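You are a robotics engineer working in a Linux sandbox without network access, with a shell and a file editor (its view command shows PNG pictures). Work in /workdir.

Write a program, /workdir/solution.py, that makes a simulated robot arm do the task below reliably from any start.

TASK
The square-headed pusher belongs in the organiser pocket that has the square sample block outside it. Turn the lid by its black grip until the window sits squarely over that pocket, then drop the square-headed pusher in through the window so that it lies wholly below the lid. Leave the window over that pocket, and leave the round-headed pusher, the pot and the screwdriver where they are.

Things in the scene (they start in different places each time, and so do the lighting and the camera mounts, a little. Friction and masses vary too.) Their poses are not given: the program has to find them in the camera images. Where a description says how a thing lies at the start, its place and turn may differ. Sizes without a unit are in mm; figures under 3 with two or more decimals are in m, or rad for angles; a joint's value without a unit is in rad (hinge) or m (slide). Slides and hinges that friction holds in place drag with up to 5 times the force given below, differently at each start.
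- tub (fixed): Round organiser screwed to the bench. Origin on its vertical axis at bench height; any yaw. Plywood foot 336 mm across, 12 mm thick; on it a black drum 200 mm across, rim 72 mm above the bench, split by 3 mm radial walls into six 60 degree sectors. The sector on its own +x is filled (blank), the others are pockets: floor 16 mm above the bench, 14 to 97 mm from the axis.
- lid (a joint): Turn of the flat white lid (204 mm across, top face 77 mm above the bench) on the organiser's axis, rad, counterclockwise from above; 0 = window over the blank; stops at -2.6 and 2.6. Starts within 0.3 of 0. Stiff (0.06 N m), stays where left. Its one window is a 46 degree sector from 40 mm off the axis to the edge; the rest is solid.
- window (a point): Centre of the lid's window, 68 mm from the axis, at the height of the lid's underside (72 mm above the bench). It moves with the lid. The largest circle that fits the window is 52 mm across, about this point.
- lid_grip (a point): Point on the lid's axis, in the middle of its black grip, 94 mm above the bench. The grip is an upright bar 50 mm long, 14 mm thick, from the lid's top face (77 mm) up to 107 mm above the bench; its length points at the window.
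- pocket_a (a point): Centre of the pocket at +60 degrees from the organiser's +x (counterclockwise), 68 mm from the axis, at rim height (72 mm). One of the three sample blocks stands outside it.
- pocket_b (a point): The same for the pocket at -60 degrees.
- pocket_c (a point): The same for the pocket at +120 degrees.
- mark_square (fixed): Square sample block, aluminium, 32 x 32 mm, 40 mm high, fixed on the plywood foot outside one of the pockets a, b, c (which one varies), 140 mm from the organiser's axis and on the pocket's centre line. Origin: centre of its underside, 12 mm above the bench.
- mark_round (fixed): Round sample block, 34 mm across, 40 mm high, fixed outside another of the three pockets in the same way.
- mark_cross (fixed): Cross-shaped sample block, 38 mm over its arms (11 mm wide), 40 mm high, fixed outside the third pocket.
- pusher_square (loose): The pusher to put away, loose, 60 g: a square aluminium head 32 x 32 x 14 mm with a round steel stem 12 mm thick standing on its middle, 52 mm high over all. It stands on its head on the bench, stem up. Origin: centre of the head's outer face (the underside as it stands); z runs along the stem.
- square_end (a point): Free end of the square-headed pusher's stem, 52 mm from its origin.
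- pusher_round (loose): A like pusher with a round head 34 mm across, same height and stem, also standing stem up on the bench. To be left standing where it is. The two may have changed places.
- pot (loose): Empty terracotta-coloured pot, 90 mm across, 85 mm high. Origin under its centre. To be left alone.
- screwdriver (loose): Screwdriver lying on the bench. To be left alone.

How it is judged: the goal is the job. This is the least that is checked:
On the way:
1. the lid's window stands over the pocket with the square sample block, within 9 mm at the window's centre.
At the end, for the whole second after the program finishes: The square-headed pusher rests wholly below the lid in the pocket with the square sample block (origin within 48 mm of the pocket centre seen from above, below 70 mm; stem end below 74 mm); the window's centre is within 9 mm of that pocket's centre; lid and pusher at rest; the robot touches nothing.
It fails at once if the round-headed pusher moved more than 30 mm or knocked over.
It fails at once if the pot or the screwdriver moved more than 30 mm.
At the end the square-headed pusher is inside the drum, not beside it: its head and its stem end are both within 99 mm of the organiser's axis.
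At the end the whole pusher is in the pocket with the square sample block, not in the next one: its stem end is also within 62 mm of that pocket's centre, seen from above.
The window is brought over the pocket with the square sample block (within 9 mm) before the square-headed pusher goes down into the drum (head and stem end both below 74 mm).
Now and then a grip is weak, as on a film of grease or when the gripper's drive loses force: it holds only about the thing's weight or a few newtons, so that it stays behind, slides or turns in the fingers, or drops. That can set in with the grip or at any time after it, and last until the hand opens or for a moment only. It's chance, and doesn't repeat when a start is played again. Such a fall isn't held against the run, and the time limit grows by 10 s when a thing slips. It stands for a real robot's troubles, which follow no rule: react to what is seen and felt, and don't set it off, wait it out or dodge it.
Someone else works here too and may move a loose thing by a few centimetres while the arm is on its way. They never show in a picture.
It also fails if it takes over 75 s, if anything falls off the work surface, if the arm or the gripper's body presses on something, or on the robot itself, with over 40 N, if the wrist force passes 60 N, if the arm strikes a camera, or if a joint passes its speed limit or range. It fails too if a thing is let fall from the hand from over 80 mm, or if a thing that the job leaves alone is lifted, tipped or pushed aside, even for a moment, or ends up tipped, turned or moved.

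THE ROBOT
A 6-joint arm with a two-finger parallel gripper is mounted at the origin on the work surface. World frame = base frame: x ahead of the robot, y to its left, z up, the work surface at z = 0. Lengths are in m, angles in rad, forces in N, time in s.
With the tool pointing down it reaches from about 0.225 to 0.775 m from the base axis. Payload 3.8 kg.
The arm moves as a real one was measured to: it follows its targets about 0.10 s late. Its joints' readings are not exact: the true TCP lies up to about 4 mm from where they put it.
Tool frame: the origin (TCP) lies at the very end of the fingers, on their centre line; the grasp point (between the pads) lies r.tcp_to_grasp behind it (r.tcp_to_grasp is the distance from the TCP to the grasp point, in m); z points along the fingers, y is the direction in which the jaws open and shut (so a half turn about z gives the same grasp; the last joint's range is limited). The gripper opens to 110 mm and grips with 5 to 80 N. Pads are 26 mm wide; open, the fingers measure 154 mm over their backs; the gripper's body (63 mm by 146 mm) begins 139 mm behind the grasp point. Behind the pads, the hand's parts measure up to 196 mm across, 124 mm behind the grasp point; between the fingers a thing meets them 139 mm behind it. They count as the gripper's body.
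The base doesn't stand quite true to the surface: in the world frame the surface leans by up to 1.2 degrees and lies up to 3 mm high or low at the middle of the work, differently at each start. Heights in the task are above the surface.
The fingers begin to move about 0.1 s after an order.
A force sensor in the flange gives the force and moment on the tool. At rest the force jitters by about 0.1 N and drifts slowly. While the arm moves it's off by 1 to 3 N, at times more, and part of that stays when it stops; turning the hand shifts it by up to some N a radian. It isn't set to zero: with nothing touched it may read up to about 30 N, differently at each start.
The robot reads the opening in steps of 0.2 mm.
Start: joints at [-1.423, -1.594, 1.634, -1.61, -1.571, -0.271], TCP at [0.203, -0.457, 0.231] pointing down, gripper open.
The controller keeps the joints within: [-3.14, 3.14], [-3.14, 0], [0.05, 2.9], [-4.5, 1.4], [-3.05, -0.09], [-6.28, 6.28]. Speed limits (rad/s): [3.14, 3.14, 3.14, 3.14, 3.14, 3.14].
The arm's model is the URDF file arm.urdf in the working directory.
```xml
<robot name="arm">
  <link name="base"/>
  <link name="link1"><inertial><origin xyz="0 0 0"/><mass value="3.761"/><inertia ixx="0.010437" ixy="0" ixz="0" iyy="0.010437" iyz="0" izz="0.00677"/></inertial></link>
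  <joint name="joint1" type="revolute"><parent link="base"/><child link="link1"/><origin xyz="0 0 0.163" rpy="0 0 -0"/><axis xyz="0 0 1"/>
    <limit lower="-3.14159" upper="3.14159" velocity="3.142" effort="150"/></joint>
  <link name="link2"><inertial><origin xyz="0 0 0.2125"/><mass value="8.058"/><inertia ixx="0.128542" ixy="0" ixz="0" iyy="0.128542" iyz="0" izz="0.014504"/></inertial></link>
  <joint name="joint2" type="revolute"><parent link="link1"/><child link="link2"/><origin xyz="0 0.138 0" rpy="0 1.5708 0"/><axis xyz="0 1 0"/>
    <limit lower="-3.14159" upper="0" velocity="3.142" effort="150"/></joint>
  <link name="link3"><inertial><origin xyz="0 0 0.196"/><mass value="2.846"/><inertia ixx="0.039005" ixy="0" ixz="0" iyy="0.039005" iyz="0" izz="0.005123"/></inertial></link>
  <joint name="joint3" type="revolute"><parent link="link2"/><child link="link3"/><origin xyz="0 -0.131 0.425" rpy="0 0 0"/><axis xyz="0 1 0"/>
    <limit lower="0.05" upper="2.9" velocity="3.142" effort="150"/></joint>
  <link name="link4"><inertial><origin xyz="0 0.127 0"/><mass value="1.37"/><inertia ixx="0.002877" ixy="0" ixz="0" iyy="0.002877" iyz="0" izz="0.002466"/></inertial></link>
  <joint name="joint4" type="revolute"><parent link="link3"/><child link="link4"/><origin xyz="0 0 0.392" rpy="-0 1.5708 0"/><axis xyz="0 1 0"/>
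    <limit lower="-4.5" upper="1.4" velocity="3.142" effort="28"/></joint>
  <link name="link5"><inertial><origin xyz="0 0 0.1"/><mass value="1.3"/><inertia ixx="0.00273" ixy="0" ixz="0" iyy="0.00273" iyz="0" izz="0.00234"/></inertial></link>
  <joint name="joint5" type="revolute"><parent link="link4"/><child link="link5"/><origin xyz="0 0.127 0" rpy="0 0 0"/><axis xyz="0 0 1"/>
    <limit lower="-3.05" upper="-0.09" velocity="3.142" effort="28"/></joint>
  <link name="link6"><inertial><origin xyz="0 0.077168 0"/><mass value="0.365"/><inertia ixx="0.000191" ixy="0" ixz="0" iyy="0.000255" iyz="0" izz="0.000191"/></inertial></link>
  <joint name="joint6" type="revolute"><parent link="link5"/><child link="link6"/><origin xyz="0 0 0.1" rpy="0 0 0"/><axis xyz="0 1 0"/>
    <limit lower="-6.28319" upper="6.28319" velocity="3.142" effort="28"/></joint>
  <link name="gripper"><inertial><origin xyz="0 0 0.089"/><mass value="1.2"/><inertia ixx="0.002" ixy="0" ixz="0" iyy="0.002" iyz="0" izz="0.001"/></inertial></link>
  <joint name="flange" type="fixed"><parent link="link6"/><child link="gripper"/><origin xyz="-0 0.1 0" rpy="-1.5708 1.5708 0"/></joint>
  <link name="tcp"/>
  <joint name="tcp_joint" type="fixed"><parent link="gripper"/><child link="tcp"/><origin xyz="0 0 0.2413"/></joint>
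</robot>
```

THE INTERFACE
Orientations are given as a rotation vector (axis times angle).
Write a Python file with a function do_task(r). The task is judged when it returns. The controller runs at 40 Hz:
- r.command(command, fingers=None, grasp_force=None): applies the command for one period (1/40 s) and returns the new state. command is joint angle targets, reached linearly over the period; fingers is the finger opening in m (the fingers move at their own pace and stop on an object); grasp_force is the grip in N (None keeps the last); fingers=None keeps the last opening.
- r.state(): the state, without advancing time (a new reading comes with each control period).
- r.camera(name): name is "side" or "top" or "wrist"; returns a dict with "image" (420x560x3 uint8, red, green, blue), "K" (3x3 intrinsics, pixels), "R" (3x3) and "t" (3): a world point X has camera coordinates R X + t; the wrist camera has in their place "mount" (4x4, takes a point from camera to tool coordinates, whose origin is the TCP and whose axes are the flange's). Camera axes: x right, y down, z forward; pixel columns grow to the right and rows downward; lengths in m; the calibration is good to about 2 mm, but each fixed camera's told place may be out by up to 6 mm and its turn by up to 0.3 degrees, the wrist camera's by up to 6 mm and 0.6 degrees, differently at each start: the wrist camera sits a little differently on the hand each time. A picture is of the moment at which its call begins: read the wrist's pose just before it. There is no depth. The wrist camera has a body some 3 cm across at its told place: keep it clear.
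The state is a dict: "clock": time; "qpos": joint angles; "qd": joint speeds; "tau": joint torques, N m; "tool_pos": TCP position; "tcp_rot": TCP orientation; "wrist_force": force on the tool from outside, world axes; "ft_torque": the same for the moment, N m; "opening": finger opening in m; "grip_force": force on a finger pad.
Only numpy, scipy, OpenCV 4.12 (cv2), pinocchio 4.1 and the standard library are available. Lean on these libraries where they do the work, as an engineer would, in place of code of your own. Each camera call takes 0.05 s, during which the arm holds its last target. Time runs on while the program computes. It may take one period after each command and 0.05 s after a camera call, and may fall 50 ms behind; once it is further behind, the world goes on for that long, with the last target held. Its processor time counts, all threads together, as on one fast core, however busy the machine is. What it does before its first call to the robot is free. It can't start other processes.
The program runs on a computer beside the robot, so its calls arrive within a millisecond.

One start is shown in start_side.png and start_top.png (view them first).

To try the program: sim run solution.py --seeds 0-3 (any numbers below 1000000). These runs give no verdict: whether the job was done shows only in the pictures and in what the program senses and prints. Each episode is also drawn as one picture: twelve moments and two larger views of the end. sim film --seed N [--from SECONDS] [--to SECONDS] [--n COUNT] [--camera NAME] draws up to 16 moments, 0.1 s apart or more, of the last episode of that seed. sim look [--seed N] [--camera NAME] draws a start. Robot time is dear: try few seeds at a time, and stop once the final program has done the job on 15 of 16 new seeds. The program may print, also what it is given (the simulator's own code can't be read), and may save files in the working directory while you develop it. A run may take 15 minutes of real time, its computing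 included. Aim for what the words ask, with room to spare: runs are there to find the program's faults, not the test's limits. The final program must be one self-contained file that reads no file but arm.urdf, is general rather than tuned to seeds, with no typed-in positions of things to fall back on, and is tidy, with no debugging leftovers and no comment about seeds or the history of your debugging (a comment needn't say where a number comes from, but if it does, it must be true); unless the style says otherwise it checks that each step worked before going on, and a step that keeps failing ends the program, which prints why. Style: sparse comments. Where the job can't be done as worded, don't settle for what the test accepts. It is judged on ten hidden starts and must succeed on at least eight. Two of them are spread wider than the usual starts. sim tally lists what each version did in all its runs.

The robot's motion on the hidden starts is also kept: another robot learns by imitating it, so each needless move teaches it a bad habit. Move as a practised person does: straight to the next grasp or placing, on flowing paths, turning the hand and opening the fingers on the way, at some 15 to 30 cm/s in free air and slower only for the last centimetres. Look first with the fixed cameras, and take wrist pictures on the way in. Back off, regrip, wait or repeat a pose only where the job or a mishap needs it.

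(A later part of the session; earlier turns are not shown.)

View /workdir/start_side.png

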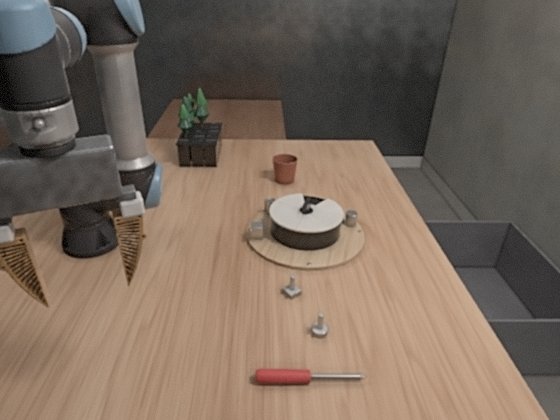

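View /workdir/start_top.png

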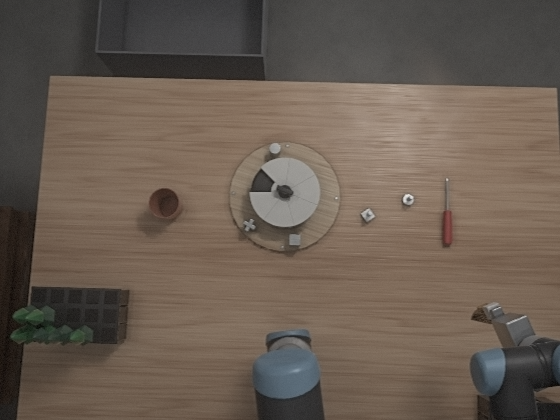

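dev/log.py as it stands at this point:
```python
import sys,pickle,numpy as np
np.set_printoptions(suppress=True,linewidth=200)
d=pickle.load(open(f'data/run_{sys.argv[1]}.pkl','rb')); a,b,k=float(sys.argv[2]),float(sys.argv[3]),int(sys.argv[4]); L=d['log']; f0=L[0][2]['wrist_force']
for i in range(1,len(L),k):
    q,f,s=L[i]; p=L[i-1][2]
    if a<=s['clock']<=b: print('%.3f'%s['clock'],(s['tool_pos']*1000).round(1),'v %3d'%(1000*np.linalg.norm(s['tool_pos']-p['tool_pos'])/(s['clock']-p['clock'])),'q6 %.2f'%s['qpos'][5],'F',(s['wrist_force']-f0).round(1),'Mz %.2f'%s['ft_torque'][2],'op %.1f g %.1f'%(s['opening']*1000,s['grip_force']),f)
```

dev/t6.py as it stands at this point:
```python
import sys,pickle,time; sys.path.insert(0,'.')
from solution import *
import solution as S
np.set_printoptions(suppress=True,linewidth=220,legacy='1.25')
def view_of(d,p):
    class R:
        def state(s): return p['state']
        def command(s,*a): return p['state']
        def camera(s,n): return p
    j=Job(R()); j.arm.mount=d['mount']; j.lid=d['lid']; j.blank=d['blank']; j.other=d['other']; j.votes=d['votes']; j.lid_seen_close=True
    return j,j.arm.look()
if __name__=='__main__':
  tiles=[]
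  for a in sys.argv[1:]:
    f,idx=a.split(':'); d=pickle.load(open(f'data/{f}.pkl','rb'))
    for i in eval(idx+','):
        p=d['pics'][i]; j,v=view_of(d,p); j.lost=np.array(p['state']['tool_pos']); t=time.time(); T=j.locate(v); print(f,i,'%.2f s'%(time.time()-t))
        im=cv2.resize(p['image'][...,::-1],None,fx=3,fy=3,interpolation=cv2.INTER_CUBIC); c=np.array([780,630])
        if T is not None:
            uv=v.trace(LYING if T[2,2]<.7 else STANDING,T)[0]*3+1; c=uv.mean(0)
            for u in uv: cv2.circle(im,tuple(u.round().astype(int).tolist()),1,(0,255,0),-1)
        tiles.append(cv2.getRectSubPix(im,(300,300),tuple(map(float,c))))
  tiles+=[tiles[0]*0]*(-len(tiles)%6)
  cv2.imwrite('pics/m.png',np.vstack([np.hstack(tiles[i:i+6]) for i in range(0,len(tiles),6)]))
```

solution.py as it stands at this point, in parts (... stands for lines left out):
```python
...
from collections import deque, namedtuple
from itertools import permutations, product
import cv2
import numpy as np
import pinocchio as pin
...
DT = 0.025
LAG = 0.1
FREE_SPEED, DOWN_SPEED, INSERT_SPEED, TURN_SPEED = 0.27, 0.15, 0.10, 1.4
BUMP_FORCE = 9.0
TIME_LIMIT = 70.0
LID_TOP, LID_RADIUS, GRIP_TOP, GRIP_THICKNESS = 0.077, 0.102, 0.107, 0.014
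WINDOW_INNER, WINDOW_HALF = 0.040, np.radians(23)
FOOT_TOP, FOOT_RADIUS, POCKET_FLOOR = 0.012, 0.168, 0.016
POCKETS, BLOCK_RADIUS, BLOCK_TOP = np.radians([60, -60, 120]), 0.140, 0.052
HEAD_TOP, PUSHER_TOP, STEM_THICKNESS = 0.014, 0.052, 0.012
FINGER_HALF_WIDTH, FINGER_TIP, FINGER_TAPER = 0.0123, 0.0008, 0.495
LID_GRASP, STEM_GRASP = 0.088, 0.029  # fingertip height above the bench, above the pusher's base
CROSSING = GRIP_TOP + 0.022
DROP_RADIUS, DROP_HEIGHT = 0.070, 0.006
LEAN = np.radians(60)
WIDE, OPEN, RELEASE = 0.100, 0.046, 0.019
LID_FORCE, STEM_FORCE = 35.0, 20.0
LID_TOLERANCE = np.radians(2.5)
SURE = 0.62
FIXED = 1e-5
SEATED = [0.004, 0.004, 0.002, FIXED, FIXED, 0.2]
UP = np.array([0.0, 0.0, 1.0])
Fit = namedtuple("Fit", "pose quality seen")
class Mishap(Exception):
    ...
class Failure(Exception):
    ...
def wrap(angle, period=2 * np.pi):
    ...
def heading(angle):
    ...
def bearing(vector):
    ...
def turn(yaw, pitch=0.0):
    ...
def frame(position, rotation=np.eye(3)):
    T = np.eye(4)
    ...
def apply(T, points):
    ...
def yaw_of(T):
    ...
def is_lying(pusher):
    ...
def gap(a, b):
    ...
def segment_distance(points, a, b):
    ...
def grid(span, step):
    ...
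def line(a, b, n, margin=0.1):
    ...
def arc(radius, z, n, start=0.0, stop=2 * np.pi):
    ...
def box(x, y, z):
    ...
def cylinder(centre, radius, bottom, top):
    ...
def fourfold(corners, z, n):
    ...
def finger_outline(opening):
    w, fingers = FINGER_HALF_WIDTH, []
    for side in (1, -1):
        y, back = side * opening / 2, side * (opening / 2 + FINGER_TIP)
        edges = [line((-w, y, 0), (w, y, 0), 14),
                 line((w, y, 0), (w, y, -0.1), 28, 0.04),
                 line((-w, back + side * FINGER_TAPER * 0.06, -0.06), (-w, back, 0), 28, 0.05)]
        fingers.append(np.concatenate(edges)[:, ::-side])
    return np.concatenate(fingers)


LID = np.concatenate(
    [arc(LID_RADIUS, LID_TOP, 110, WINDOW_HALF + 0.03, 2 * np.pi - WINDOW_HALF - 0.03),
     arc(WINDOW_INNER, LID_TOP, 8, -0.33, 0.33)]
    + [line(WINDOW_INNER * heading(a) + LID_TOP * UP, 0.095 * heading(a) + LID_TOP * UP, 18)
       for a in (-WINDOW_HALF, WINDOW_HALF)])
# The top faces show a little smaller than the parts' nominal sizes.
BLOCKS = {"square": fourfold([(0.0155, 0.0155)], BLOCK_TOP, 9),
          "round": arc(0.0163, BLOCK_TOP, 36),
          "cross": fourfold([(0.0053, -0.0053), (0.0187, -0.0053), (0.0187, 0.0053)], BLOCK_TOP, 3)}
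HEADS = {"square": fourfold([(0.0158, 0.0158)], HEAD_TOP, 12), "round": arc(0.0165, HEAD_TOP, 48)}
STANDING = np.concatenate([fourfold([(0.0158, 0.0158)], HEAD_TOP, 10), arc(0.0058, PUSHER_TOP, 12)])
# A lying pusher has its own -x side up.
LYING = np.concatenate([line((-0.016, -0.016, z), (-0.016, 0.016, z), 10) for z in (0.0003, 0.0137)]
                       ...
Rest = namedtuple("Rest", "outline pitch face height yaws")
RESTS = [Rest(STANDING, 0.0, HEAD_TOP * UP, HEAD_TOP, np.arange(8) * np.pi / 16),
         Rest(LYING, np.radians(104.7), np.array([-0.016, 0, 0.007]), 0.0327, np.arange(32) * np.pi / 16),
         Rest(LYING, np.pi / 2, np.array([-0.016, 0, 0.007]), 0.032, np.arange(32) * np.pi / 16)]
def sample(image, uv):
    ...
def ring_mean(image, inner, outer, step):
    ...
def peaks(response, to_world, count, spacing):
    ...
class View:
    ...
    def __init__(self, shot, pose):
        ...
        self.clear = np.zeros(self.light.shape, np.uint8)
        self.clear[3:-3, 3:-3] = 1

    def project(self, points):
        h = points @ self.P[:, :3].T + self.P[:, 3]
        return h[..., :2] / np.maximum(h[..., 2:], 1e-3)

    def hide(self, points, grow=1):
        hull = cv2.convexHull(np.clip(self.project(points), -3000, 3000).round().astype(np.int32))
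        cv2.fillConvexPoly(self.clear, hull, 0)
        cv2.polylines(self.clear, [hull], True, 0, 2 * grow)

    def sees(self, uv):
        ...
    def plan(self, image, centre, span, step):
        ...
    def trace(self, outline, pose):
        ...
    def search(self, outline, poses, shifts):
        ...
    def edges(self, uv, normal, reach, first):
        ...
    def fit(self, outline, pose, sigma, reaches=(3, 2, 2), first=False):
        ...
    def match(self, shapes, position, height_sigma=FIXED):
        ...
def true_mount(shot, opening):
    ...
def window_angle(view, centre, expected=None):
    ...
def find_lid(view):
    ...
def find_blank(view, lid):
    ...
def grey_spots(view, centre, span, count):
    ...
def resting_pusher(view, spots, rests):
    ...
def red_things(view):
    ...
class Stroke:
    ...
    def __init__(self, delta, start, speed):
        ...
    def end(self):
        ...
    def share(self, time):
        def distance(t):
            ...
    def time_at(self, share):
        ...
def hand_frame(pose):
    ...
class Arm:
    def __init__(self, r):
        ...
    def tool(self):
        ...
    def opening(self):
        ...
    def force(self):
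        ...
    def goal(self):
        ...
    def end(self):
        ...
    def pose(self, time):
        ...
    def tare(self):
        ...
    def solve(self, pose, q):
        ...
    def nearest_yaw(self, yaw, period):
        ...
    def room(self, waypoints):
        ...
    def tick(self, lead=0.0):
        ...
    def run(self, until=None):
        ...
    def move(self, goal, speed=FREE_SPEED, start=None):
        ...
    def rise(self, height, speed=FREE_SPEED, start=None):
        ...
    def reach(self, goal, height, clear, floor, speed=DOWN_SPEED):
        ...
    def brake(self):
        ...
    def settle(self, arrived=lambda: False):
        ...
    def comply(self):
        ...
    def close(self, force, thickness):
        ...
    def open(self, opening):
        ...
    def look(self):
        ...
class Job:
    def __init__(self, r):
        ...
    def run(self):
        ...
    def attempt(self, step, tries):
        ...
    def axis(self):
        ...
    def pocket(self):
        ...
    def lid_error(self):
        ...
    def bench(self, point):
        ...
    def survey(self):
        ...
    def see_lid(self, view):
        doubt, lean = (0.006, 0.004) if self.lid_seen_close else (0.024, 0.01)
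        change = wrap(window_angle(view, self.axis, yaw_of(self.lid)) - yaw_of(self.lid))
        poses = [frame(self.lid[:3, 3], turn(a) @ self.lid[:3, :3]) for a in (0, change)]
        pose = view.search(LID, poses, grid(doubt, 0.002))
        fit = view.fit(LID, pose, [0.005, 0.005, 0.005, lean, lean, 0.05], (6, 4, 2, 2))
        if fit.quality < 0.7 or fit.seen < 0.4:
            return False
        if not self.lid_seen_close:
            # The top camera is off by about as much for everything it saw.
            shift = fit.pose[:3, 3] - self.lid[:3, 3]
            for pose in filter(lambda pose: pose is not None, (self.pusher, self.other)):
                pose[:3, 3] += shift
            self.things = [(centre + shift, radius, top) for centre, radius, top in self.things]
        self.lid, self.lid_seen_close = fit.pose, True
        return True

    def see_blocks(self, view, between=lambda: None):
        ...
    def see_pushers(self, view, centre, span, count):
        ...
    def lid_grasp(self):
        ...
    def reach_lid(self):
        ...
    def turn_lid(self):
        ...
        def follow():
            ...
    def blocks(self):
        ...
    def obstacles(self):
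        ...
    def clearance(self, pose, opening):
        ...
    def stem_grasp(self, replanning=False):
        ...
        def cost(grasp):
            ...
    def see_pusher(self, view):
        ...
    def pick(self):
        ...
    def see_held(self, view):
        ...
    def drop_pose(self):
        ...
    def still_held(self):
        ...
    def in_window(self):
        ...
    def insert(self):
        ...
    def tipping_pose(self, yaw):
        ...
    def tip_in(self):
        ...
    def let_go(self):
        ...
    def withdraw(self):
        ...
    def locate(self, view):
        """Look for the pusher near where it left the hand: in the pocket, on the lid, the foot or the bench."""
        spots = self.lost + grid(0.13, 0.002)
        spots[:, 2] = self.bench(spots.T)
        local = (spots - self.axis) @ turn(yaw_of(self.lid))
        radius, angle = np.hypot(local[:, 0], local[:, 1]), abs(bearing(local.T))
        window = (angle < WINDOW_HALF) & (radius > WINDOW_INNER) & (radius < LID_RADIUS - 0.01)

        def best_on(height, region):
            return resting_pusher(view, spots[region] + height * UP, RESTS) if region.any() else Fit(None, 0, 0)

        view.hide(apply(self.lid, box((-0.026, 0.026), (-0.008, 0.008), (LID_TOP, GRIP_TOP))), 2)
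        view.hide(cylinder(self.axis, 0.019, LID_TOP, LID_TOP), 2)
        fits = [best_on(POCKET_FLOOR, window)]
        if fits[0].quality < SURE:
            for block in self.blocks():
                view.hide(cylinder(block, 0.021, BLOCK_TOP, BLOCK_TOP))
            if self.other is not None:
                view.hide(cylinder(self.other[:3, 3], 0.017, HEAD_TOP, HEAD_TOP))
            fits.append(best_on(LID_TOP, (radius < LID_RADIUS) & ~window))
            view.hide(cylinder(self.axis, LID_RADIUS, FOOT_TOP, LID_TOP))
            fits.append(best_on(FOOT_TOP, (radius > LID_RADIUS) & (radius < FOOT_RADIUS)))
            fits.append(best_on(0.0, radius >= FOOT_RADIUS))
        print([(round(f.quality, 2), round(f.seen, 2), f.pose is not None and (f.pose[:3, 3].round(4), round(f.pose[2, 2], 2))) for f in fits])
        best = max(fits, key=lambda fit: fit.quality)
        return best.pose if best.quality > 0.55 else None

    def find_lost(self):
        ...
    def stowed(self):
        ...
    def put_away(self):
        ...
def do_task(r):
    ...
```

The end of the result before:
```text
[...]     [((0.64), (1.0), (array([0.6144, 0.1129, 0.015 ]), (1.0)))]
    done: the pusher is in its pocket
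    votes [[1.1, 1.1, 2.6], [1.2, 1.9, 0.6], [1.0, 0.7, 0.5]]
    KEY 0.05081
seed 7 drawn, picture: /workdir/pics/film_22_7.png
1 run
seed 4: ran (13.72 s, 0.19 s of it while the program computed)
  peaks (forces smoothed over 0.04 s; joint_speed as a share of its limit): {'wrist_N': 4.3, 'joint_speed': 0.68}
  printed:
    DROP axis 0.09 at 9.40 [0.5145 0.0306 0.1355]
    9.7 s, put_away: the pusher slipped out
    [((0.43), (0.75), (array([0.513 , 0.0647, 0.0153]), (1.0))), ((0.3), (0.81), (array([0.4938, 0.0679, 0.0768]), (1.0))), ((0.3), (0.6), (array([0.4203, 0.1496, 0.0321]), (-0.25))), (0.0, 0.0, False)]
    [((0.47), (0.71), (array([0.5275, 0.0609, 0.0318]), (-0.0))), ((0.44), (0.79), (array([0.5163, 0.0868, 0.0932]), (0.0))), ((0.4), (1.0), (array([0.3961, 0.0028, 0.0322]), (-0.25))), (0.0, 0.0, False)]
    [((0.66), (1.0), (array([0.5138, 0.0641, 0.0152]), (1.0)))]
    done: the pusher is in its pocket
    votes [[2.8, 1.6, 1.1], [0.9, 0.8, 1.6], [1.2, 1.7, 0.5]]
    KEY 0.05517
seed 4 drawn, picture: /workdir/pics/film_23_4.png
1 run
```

```bash
cd /workdir; python3 - <<'E'
import pickle,cv2,numpy as np
rows=[]
for k,t in (('0.02141',10.8),('0.03442',10.3),('0.05081',9.7),('0.05517',9.6)):
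    d=pickle.load(open(f'data/run_{k}.pkl','rb')); P=[p for p in d['pics'] if p['state']['clock']>t]; P=P[:2]+P[-1:]
    print(k,[(i,round(p['state']['clock'],2)) for i,p in enumerate(d['pics'])])
    pickle.dump(d,open(f'data/drop_{k}.pkl','wb'))
    rows.append(np.hstack([p['image'][...,::-1] for p in P]))
cv2.imwrite('pics/m.png',np.vstack(rows))
E
python3 dev/log.py 0.02141 3.9 6.6 4
```

View /workdir/pics/m.png

```text
0.02141 [(0, 0.0), (1, 0.05), (2, 2.6), (3, 3.1), (4, 4.62), (5, 6.78), (6, 8.12), (7, 8.62), (8, 11.4), (9, 11.85), (10, 12.35), (11, 14.38), (12, 14.88), (13, 16.82)]
0.03442 [(0, 0.0), (1, 0.05), (2, 2.48), (3, 2.98), (4, 5.3), (5, 6.85), (6, 7.1), (7, 7.35), (8, 10.0), (9, 10.88), (10, 11.9), (11, 12.16), (12, 12.41), (13, 13.58), (14, 14.08), (15, 16.16)]
0.05081 [(0, 0.0), (1, 0.05), (2, 2.35), (3, 2.85), (4, 5.78), (5, 6.97), (6, 7.22), (7, 7.47), (8, 9.78), (9, 10.32), (10, 11.38), (11, 11.95), (12, 12.45), (13, 14.43), (14, 14.93), (15, 17.0)]
0.05517 [(0, 0.0), (1, 0.05), (2, 2.33), (3, 2.83), (4, 4.9), (5, 6.28), (6, 6.78), (7, 8.82), (8, 9.32), (9, 10.2), (10, 11.22), (11, 12.37)]
3.950 [540.  186.3  84.7] v   0 q6 1.21 F [ 5.9  2.9 -2.6] Mz 0.13 op 12.0 g 35.0 0.0
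4.050 [540.  186.3  84.7] v   0 q6 1.21 F [ 4.4  2.7 -1.9] Mz 0.23 op 12.0 g 35.0 0.0
4.150 [540.  186.4  84.7] v   0 q6 1.24 F [ 3.6  2.  -2.1] Mz 0.32 op 12.0 g 35.1 0.0
4.250 [540.  186.4  84.7] v   0 q6 1.31 F [ 4.3  2.6 -2.6] Mz 0.32 op 12.0 g 35.1 0.0
4.350 [540.1 186.4  84.7] v   1 q6 1.42 F [ 4.1  3.5 -3.1] Mz 0.34 op 12.0 g 35.1 0.03
4.450 [539.9 186.3  84.6] v   8 q6 1.56 F [0.4 0.7 0.1] Mz -0.02 op 20.7 g 0.0 0.03
4.550 [539.8 186.2  84.6] v   0 q6 1.69 F [-1.8  2.4  0.3] Mz -0.07 op 29.0 g 0.0 0.03
4.700 [539.8 186.2  84.6] v   0 q6 1.76 F [-1.1  2.8  0.2] Mz -0.04 op 29.9 g 0.0 0.03
4.800 [539.8 186.2  84.6] v   0 q6 1.76 F [-1.1  2.7 -0.2] Mz -0.06 op 29.9 g 0.0 0.046
4.900 [539.8 186.1  84.7] v   1 q6 1.73 F [-0.6  1.9  0.3] Mz -0.05 op 43.3 g 0.0 0.046
5.000 [539.9 186.1  84.8] v   1 q6 1.64 F [-1.3  1.7 -0.2] Mz -0.03 op 45.7 g 0.0 0.046
5.100 [539.9 186.   84.9] v   1 q6 1.55 F [-0.9  1.3 -0.3] Mz -0.00 op 45.9 g 0.0 0.046
5.200 [539.9 185.9  85. ] v   0 q6 1.50 F [-0.3  1.4 -0.1] Mz -0.01 op 45.9 g 0.0 0.046
5.300 [539.9 185.9  85. ] v   0 q6 1.48 F [-0.2  0.7 -0.2] Mz -0.02 op 46.1 g 0.0 0.0
5.400 [539.9 185.9  85. ] v   0 q6 1.48 F [-0.6  0.5 -0.1] Mz -0.02 op 20.1 g 0.0 0.0
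5.500 [540.3 185.9  85.1] v   0 q6 1.48 F [ 3.7  2.  -1.9] Mz 0.02 op 11.8 g 35.0 0.0
5.600 [540.3 185.9  85.1] v   0 q6 1.48 F [ 2.9  2.1 -1.3] Mz 0.10 op 11.8 g 35.0 0.0
5.700 [540.3 185.9  85.1] v   0 q6 1.50 F [ 2.4  1.8 -2.5] Mz 0.30 op 12.0 g 35.1 0.0
5.800 [540.3 185.9  85.1] v   0 q6 1.56 F [ 2.9  3.3 -2.1] Mz 0.30 op 12.0 g 35.1 0.0
5.900 [540.4 186.   85.1] v   0 q6 1.66 F [ 2.7  2.9 -1.9] Mz 0.31 op 12.0 g 35.1 0.0
6.000 [540.4 186.   85.1] v   0 q6 1.80 F [ 3.1  2.3 -2.3] Mz 0.28 op 12.0 g 35.1 0.0
6.100 [540.5 185.9  85.1] v   0 q6 1.93 F [ 2.5  3.1 -1.8] Mz 0.28 op 12.0 g 35.1 0.0
6.200 [540.5 185.9  85.1] v   0 q6 2.07 F [ 3.3  4.8 -2.3] Mz 0.27 op 12.0 g 35.1 0.0
6.300 [540.5 185.9  85.1] v   0 q6 2.19 F [ 3.1  5.2 -2. ] Mz 0.22 op 12.0 g 35.0 0.0
6.400 [540.6 185.9  85.1] v   0 q6 2.26 F [ 3.1  4.2 -3.1] Mz 0.22 op 12.0 g 35.0 0.0
6.500 [540.6 185.9  85.1] v   0 q6 2.30 F [ 3.1  4.1 -2.3] Mz 0.22 op 12.0 g 35.0 0.0
6.600 [540.6 186.   85.1] v   0 q6 2.30 F [ 1.9  4.  -2.2] Mz 0.23 op 12.0 g 35.0 0.046
```

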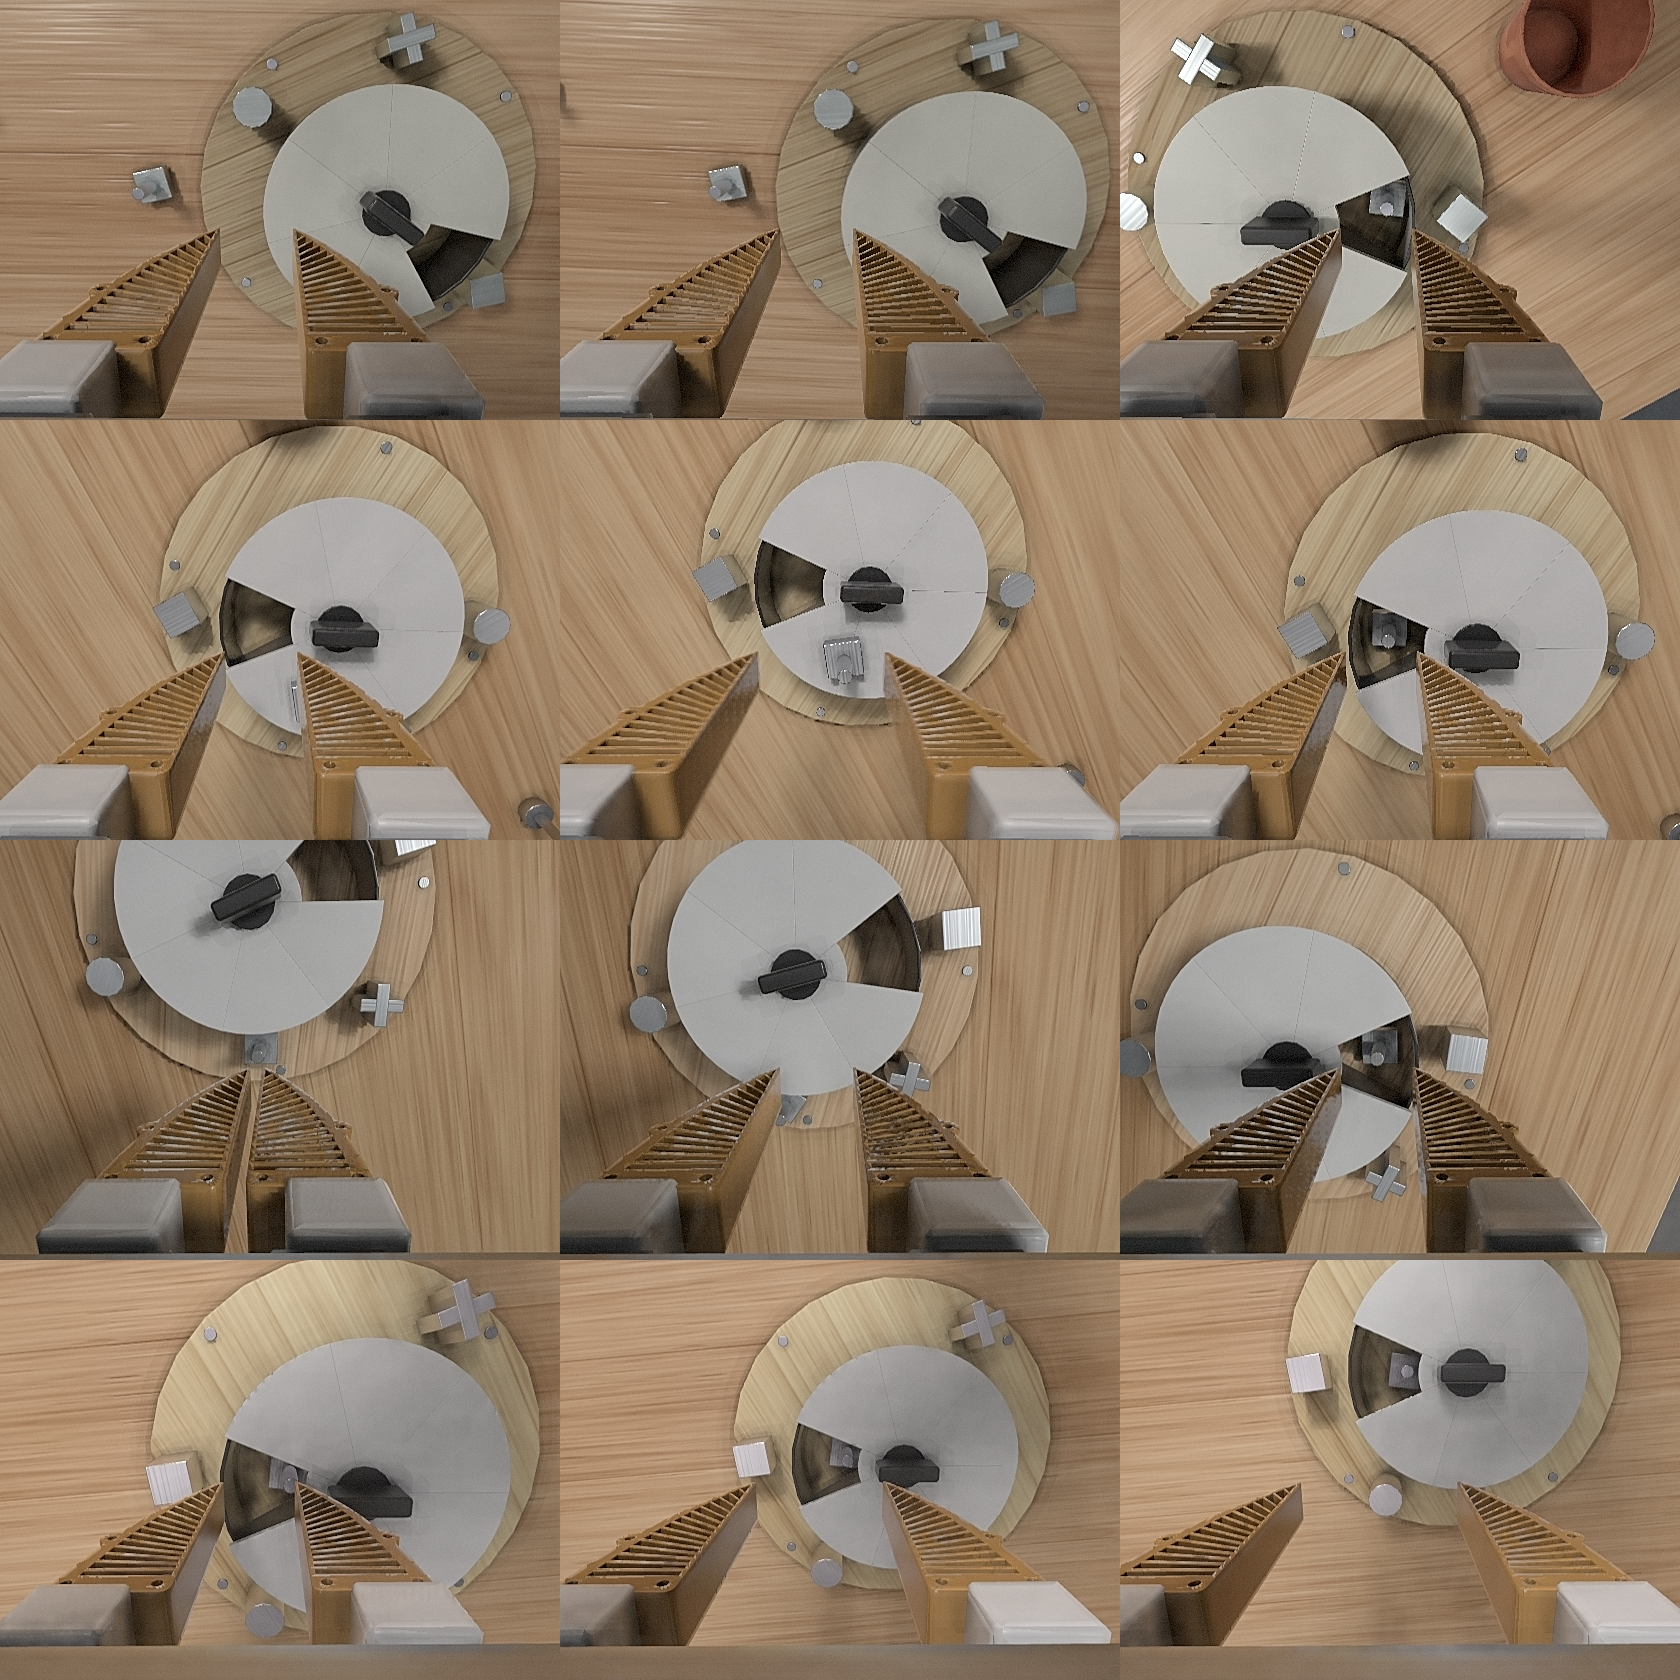

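```bash
cd /workdir; python3 - <<'E'
s=open('solution.py').read()
def rep(a,b):
    global s
    assert s.count(a)==1,a
    s=s.replace(a,b)
def between(a,b,new):
    global s
    i=s.index(a); j=s.index(b,i); s=s[:i]+new+s[j:]
between("    def hide(self","    def sees",'''    def cover(self, points, grow):
        """Mask of the points' hull in the picture, grown or shrunk by some pixels."""
        hull = cv2.convexHull(np.clip(self.project(points), -3000, 3000).round().astype(np.int32))
        mask = cv2.fillConvexPoly(np.zeros_like(self.clear), hull, 1)
        return cv2.polylines(mask, [hull], True, int(grow > 0), 2 * abs(grow))

    def hide(self, points, grow=1):
        self.clear &= 1 - self.cover(points, grow)

''')
between("        def best_on(","        print([(round",'''        def best_on(height, region, mask):
            view.clear = clear & mask
            return resting_pusher(view, spots[region] + height * UP, RESTS) if region.any() else Fit(None, 0.0, 0.0)

        def off_rim(radius, height):
            rim = apply(self.lid, arc(radius, height, 48)[:, 0])
            return 1 - view.cover(rim, 3) + view.cover(rim, -3)

        view.hide(apply(self.lid, box((-0.026, 0.026), (-0.008, 0.008), (LID_TOP, GRIP_TOP))), 2)
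        view.hide(cylinder(self.axis, 0.019, LID_TOP, LID_TOP), 2)
        for block in self.blocks():
            view.hide(cylinder(block, 0.021, BLOCK_TOP, BLOCK_TOP))
        if self.other is not None:
            view.hide(cylinder(self.other[:3, 3], 0.017, HEAD_TOP, HEAD_TOP))
        clear, opening = view.clear, apply(self.lid, WINDOW)
        fits = [best_on(POCKET_FLOOR, window, view.cover(opening, -2))]
        if fits[0].quality < SURE:
            on_lid = off_rim(LID_RADIUS, LID_TOP) & (1 - view.cover(opening, 3))
            outside = off_rim(FOOT_RADIUS, FOOT_TOP) & (1 - view.cover(cylinder(self.axis, LID_RADIUS, FOOT_TOP, LID_TOP), 2))
            fits += [best_on(LID_TOP, (radius < LID_RADIUS) & ~window, on_lid),
                     best_on(FOOT_TOP, (radius > LID_RADIUS) & (radius < FOOT_RADIUS), outside),
                     best_on(0.0, radius >= FOOT_RADIUS, outside)]
''')
rep("# The top faces","WINDOW = np.array([radius * heading(a) + LID_TOP * UP\n                   for radius in (WINDOW_INNER / np.cos(WINDOW_HALF), 0.098) for a in np.linspace(-WINDOW_HALF, WINDOW_HALF, 7)])\n# The top faces")
rep("view.search(LID, poses, grid(doubt, 0.002))","view.search(LID[::3], poses, grid(doubt, 0.002))")
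open('solution.py','w').write(s)
E
python3 dev/t6.py drop_0.02141:8,13,5 drop_0.03442:9,10,15 drop_0.05081:9,10,15 drop_0.05517:9,10,11 tip6:-1,4 run_0.04531:-1,4 run_0.06804:-1,4 run_0.05527:-1,4 | sed 's/array(\[[^]]*\]), //g'
python3 - <<'E'
import pickle,numpy as np,sys
sys.path.insert(0,'dev'); from t6 import *
import io,contextlib
for f in 'drop_0.02141 drop_0.03442 drop_0.05081 run_0.04531 run_0.06804 run_0.05527'.split():
    d=pickle.load(open(f'data/{f}.pkl','rb')); p=d['pics'][-1]; j,v=view_of(d,p); j.lost=p['state']['tool_pos']
    with contextlib.redirect_stdout(io.StringIO()): T=j.locate(v)
    print(f,(apply(np.linalg.inv(d['lid']),T[:3,3])*1000).round(1),'tcp',(apply(np.linalg.inv(d['lid']),j.lost)*1000).round(1))
d=pickle.load(open('data/drop_0.05517.pkl','rb')); print([(round(s['clock'],2),s['qd'][5].round(2)) for q,f,s in d['log'] if abs(s['qd']).max()>1.6])
E
python3 dev/log.py 0.02141 15.3 16.4 2
```

View /workdir/pics/m.png

```text
[(0.0, 0.0, False), (0.26, 0.9, (1.0)), (0.0, 0.0, False), (0.75, 1.0, (1.0))]
drop_0.02141 8 0.55 s
[(0.75, 0.75, (1.0))]
drop_0.02141 13 0.02 s
[(0.34, 0.83, (1.0)), (0.26, 0.65, (-0.0)), (0.0, 0.0, False), (0.0, 0.0, False)]
drop_0.02141 5 0.62 s
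[(0.35, 0.73, (-0.25)), (0.37, 0.71, (-0.0)), (0.0, 0.0, False), (0.0, 0.0, False)]
drop_0.03442 9 0.51 s
[(0.0, 0.0, False), (0.72, 1.0, (1.0)), (0.34, 0.63, (1.0)), (0.0, 0.0, False)]
drop_0.03442 10 0.24 s
[(0.67, 0.87, (1.0))]
drop_0.03442 15 0.03 s
[(0.4, 0.6, (-0.0)), (0.25, 0.69, (0.0)), (0.47, 0.62, (-0.25)), (0.0, 0.0, False)]
drop_0.05081 9 0.85 s
[(0.37, 0.62, (-0.0)), (0.4, 0.75, (-0.0)), (0.68, 0.85, (1.0)), (0.0, 0.0, False)]
drop_0.05081 10 0.63 s
[(0.69, 0.87, (1.0))]
drop_0.05081 15 0.04 s
[(0.0, 0.0, False), (0.22, 0.73, (-0.25)), (0.27, 0.83, (1.0)), (0.0, 0.0, False)]
drop_0.05517 9 0.35 s
[(0.0, 0.0, False), (0.35, 0.81, (-0.0)), (0.0, 0.0, False), (0.0, 0.0, False)]
drop_0.05517 10 0.58 s
[(0.81, 0.75, (1.0))]
drop_0.05517 11 0.03 s
[(0.73, 1.0, (1.0))]
tip6 -1 0.03 s
[(0.0, 0.0, False), (0.0, 0.0, False), (0.24, 0.65, (1.0)), (0.0, 0.0, False)]
tip6 4 0.63 s
[(0.74, 0.98, (1.0))]
run_0.04531 -1 0.03 s
[(0.43, 0.62, (0.0)), (0.0, 0.0, False), (0.4, 0.63, (1.0)), (0.0, 0.0, False)]
run_0.04531 4 0.52 s
[(0.72, 0.94, (1.0))]
run_0.06804 -1 0.05 s
[(0.42, 0.65, (-0.25)), (0.25, 0.69, (-0.25)), (0.25, 0.65, (1.0)), (0.0, 0.0, False)]
run_0.06804 4 0.77 s
[(0.76, 0.94, (1.0))]
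run_0.05527 -1 0.04 s
[(0.0, 0.0, False), (0.32, 0.67, (0.0)), (0.23, 0.67, (1.0)), (0.0, 0.0, False)]
run_0.05527 4 0.70 s
drop_0.02141 [76.   9.9 15. ] tcp [ 71.7   2.2 129.9]
drop_0.03442 [67.6 -0.4 14.8] tcp [ 70.1  -0.3 128.2]
drop_0.05081 [66.7  1.  15.4] tcp [ 69.3   1.4 128. ]
run_0.04531 [66.6  4.5 14.6] tcp [ 69.9   0.3 126. ]
run_0.06804 [67.6 -0.2 14.4] tcp [ 72.    0.4 126.6]
run_0.05527 [73.6  2.4 15.1] tcp [ 69.4  -0.2 129.3]
[(8.55, 1.63), (8.57, 1.67), (8.6, 1.7), (8.62, 1.72), (8.65, 1.73), (8.68, 1.74), (8.7, 1.75), (8.72, 1.76), (8.75, 1.76), (8.78, 1.77), (8.8, 1.78), (8.82, 1.83), (8.93, 1.64), (8.95, 1.84), (8.97, 1.88), (9.0, 1.88), (9.03, 1.88), (9.05, 1.88), (9.07, 1.88), (9.1, 1.87), (9.12, 1.87), (9.15, 1.86), (9.18, 1.85), (9.2, 1.82), (9.22, 1.78), (9.25, 1.71), (9.28, 1.63)]
15.325 [581.4 244.4 121.4] v  72 q6 3.94 F [ 3.4  8.7 -0.3] Mz -0.10 op 9.3 g 20.0 0.0
15.375 [581.4 244.4 117. ] v  92 q6 3.94 F [ 3.2  9.1 -1.2] Mz -0.10 op 9.3 g 20.0 0.0
15.425 [581.3 244.4 112.1] v  98 q6 3.94 F [ 3.3  8.7 -0.4] Mz -0.11 op 9.3 g 20.0 0.0
15.475 [581.3 244.4 107.2] v  99 q6 3.94 F [2.9 8.9 0.2] Mz -0.09 op 9.3 g 20.0 0.0
15.525 [581.3 244.4 102.2] v 100 q6 3.94 F [2.6 8.6 0.4] Mz -0.09 op 9.3 g 20.0 0.0
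15.575 [581.3 244.4  97.2] v 100 q6 3.94 F [ 2.9  9.3 -0.6] Mz -0.10 op 9.3 g 20.0 0.0
15.625 [581.3 244.4  92.2] v 100 q6 3.94 F [3.1 9.4 0.5] Mz -0.09 op 9.3 g 20.0 0.0
15.675 [581.3 244.4  87.2] v  99 q6 3.94 F [ 3.7  9.3 -0.8] Mz -0.08 op 9.3 g 20.0 0.0
15.725 [581.3 244.4  82.2] v  99 q6 3.94 F [3.7 8.3 0. ] Mz -0.09 op 9.3 g 20.0 0.0
15.775 [581.2 244.4  77.4] v  94 q6 3.94 F [ 3.9  8.  -1.6] Mz -0.09 op 9.3 g 20.0 0.0
15.825 [581.1 244.4  73.1] v  80 q6 3.94 F [ 2.7  8.  -0.6] Mz -0.07 op 9.3 g 20.0 0.0
15.875 [581.1 244.4  70. ] v  57 q6 3.94 F [ 4.   8.6 -1.2] Mz -0.11 op 9.3 g 20.0 0.0
15.925 [581.1 244.4  68.1] v  31 q6 3.94 F [ 3.6  8.8 -1.7] Mz -0.10 op 9.3 g 20.0 0.0
15.975 [581.1 244.4  67.2] v  13 q6 3.94 F [ 3.1  8.7 -1.6] Mz -0.10 op 9.3 g 20.0 0.019
16.025 [581.1 244.4  66.9] v   3 q6 3.94 F [ 3.4  8.8 -1.2] Mz -0.09 op 9.3 g 20.0 0.019
16.075 [581.2 244.4  66.9] v   1 q6 3.94 F [ 3.4  8.7 -0.4] Mz -0.10 op 15.0 g 0.0 0.019
16.125 [581.2 244.4  66.9] v   0 q6 3.94 F [ 3.5  8.6 -0.4] Mz -0.11 op 17.5 g 0.0 0.019
16.175 [581.2 244.4  67. ] v   3 q6 3.94 F [ 3.3  8.4 -0.7] Mz -0.09 op 18.5 g 0.0 0.019
16.225 [581.2 244.4  67.6] v  15 q6 3.94 F [ 3.3  8.2 -0.7] Mz -0.10 op 18.9 g 0.0 0.019
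16.275 [581.1 244.4  69.3] v  39 q6 3.94 F [ 3.3  8.4 -1.8] Mz -0.10 op 18.9 g 0.0 0.019
16.325 [581.  244.4  72.5] v  72 q6 3.94 F [ 3.6  8.2 -1.1] Mz -0.11 op 18.9 g 0.0 0.019
16.375 [581.  244.3  77.3] v 105 q6 3.94 F [ 3.4  9.2 -1.3] Mz -0.10 op 18.9 g 0.0 0.019
```

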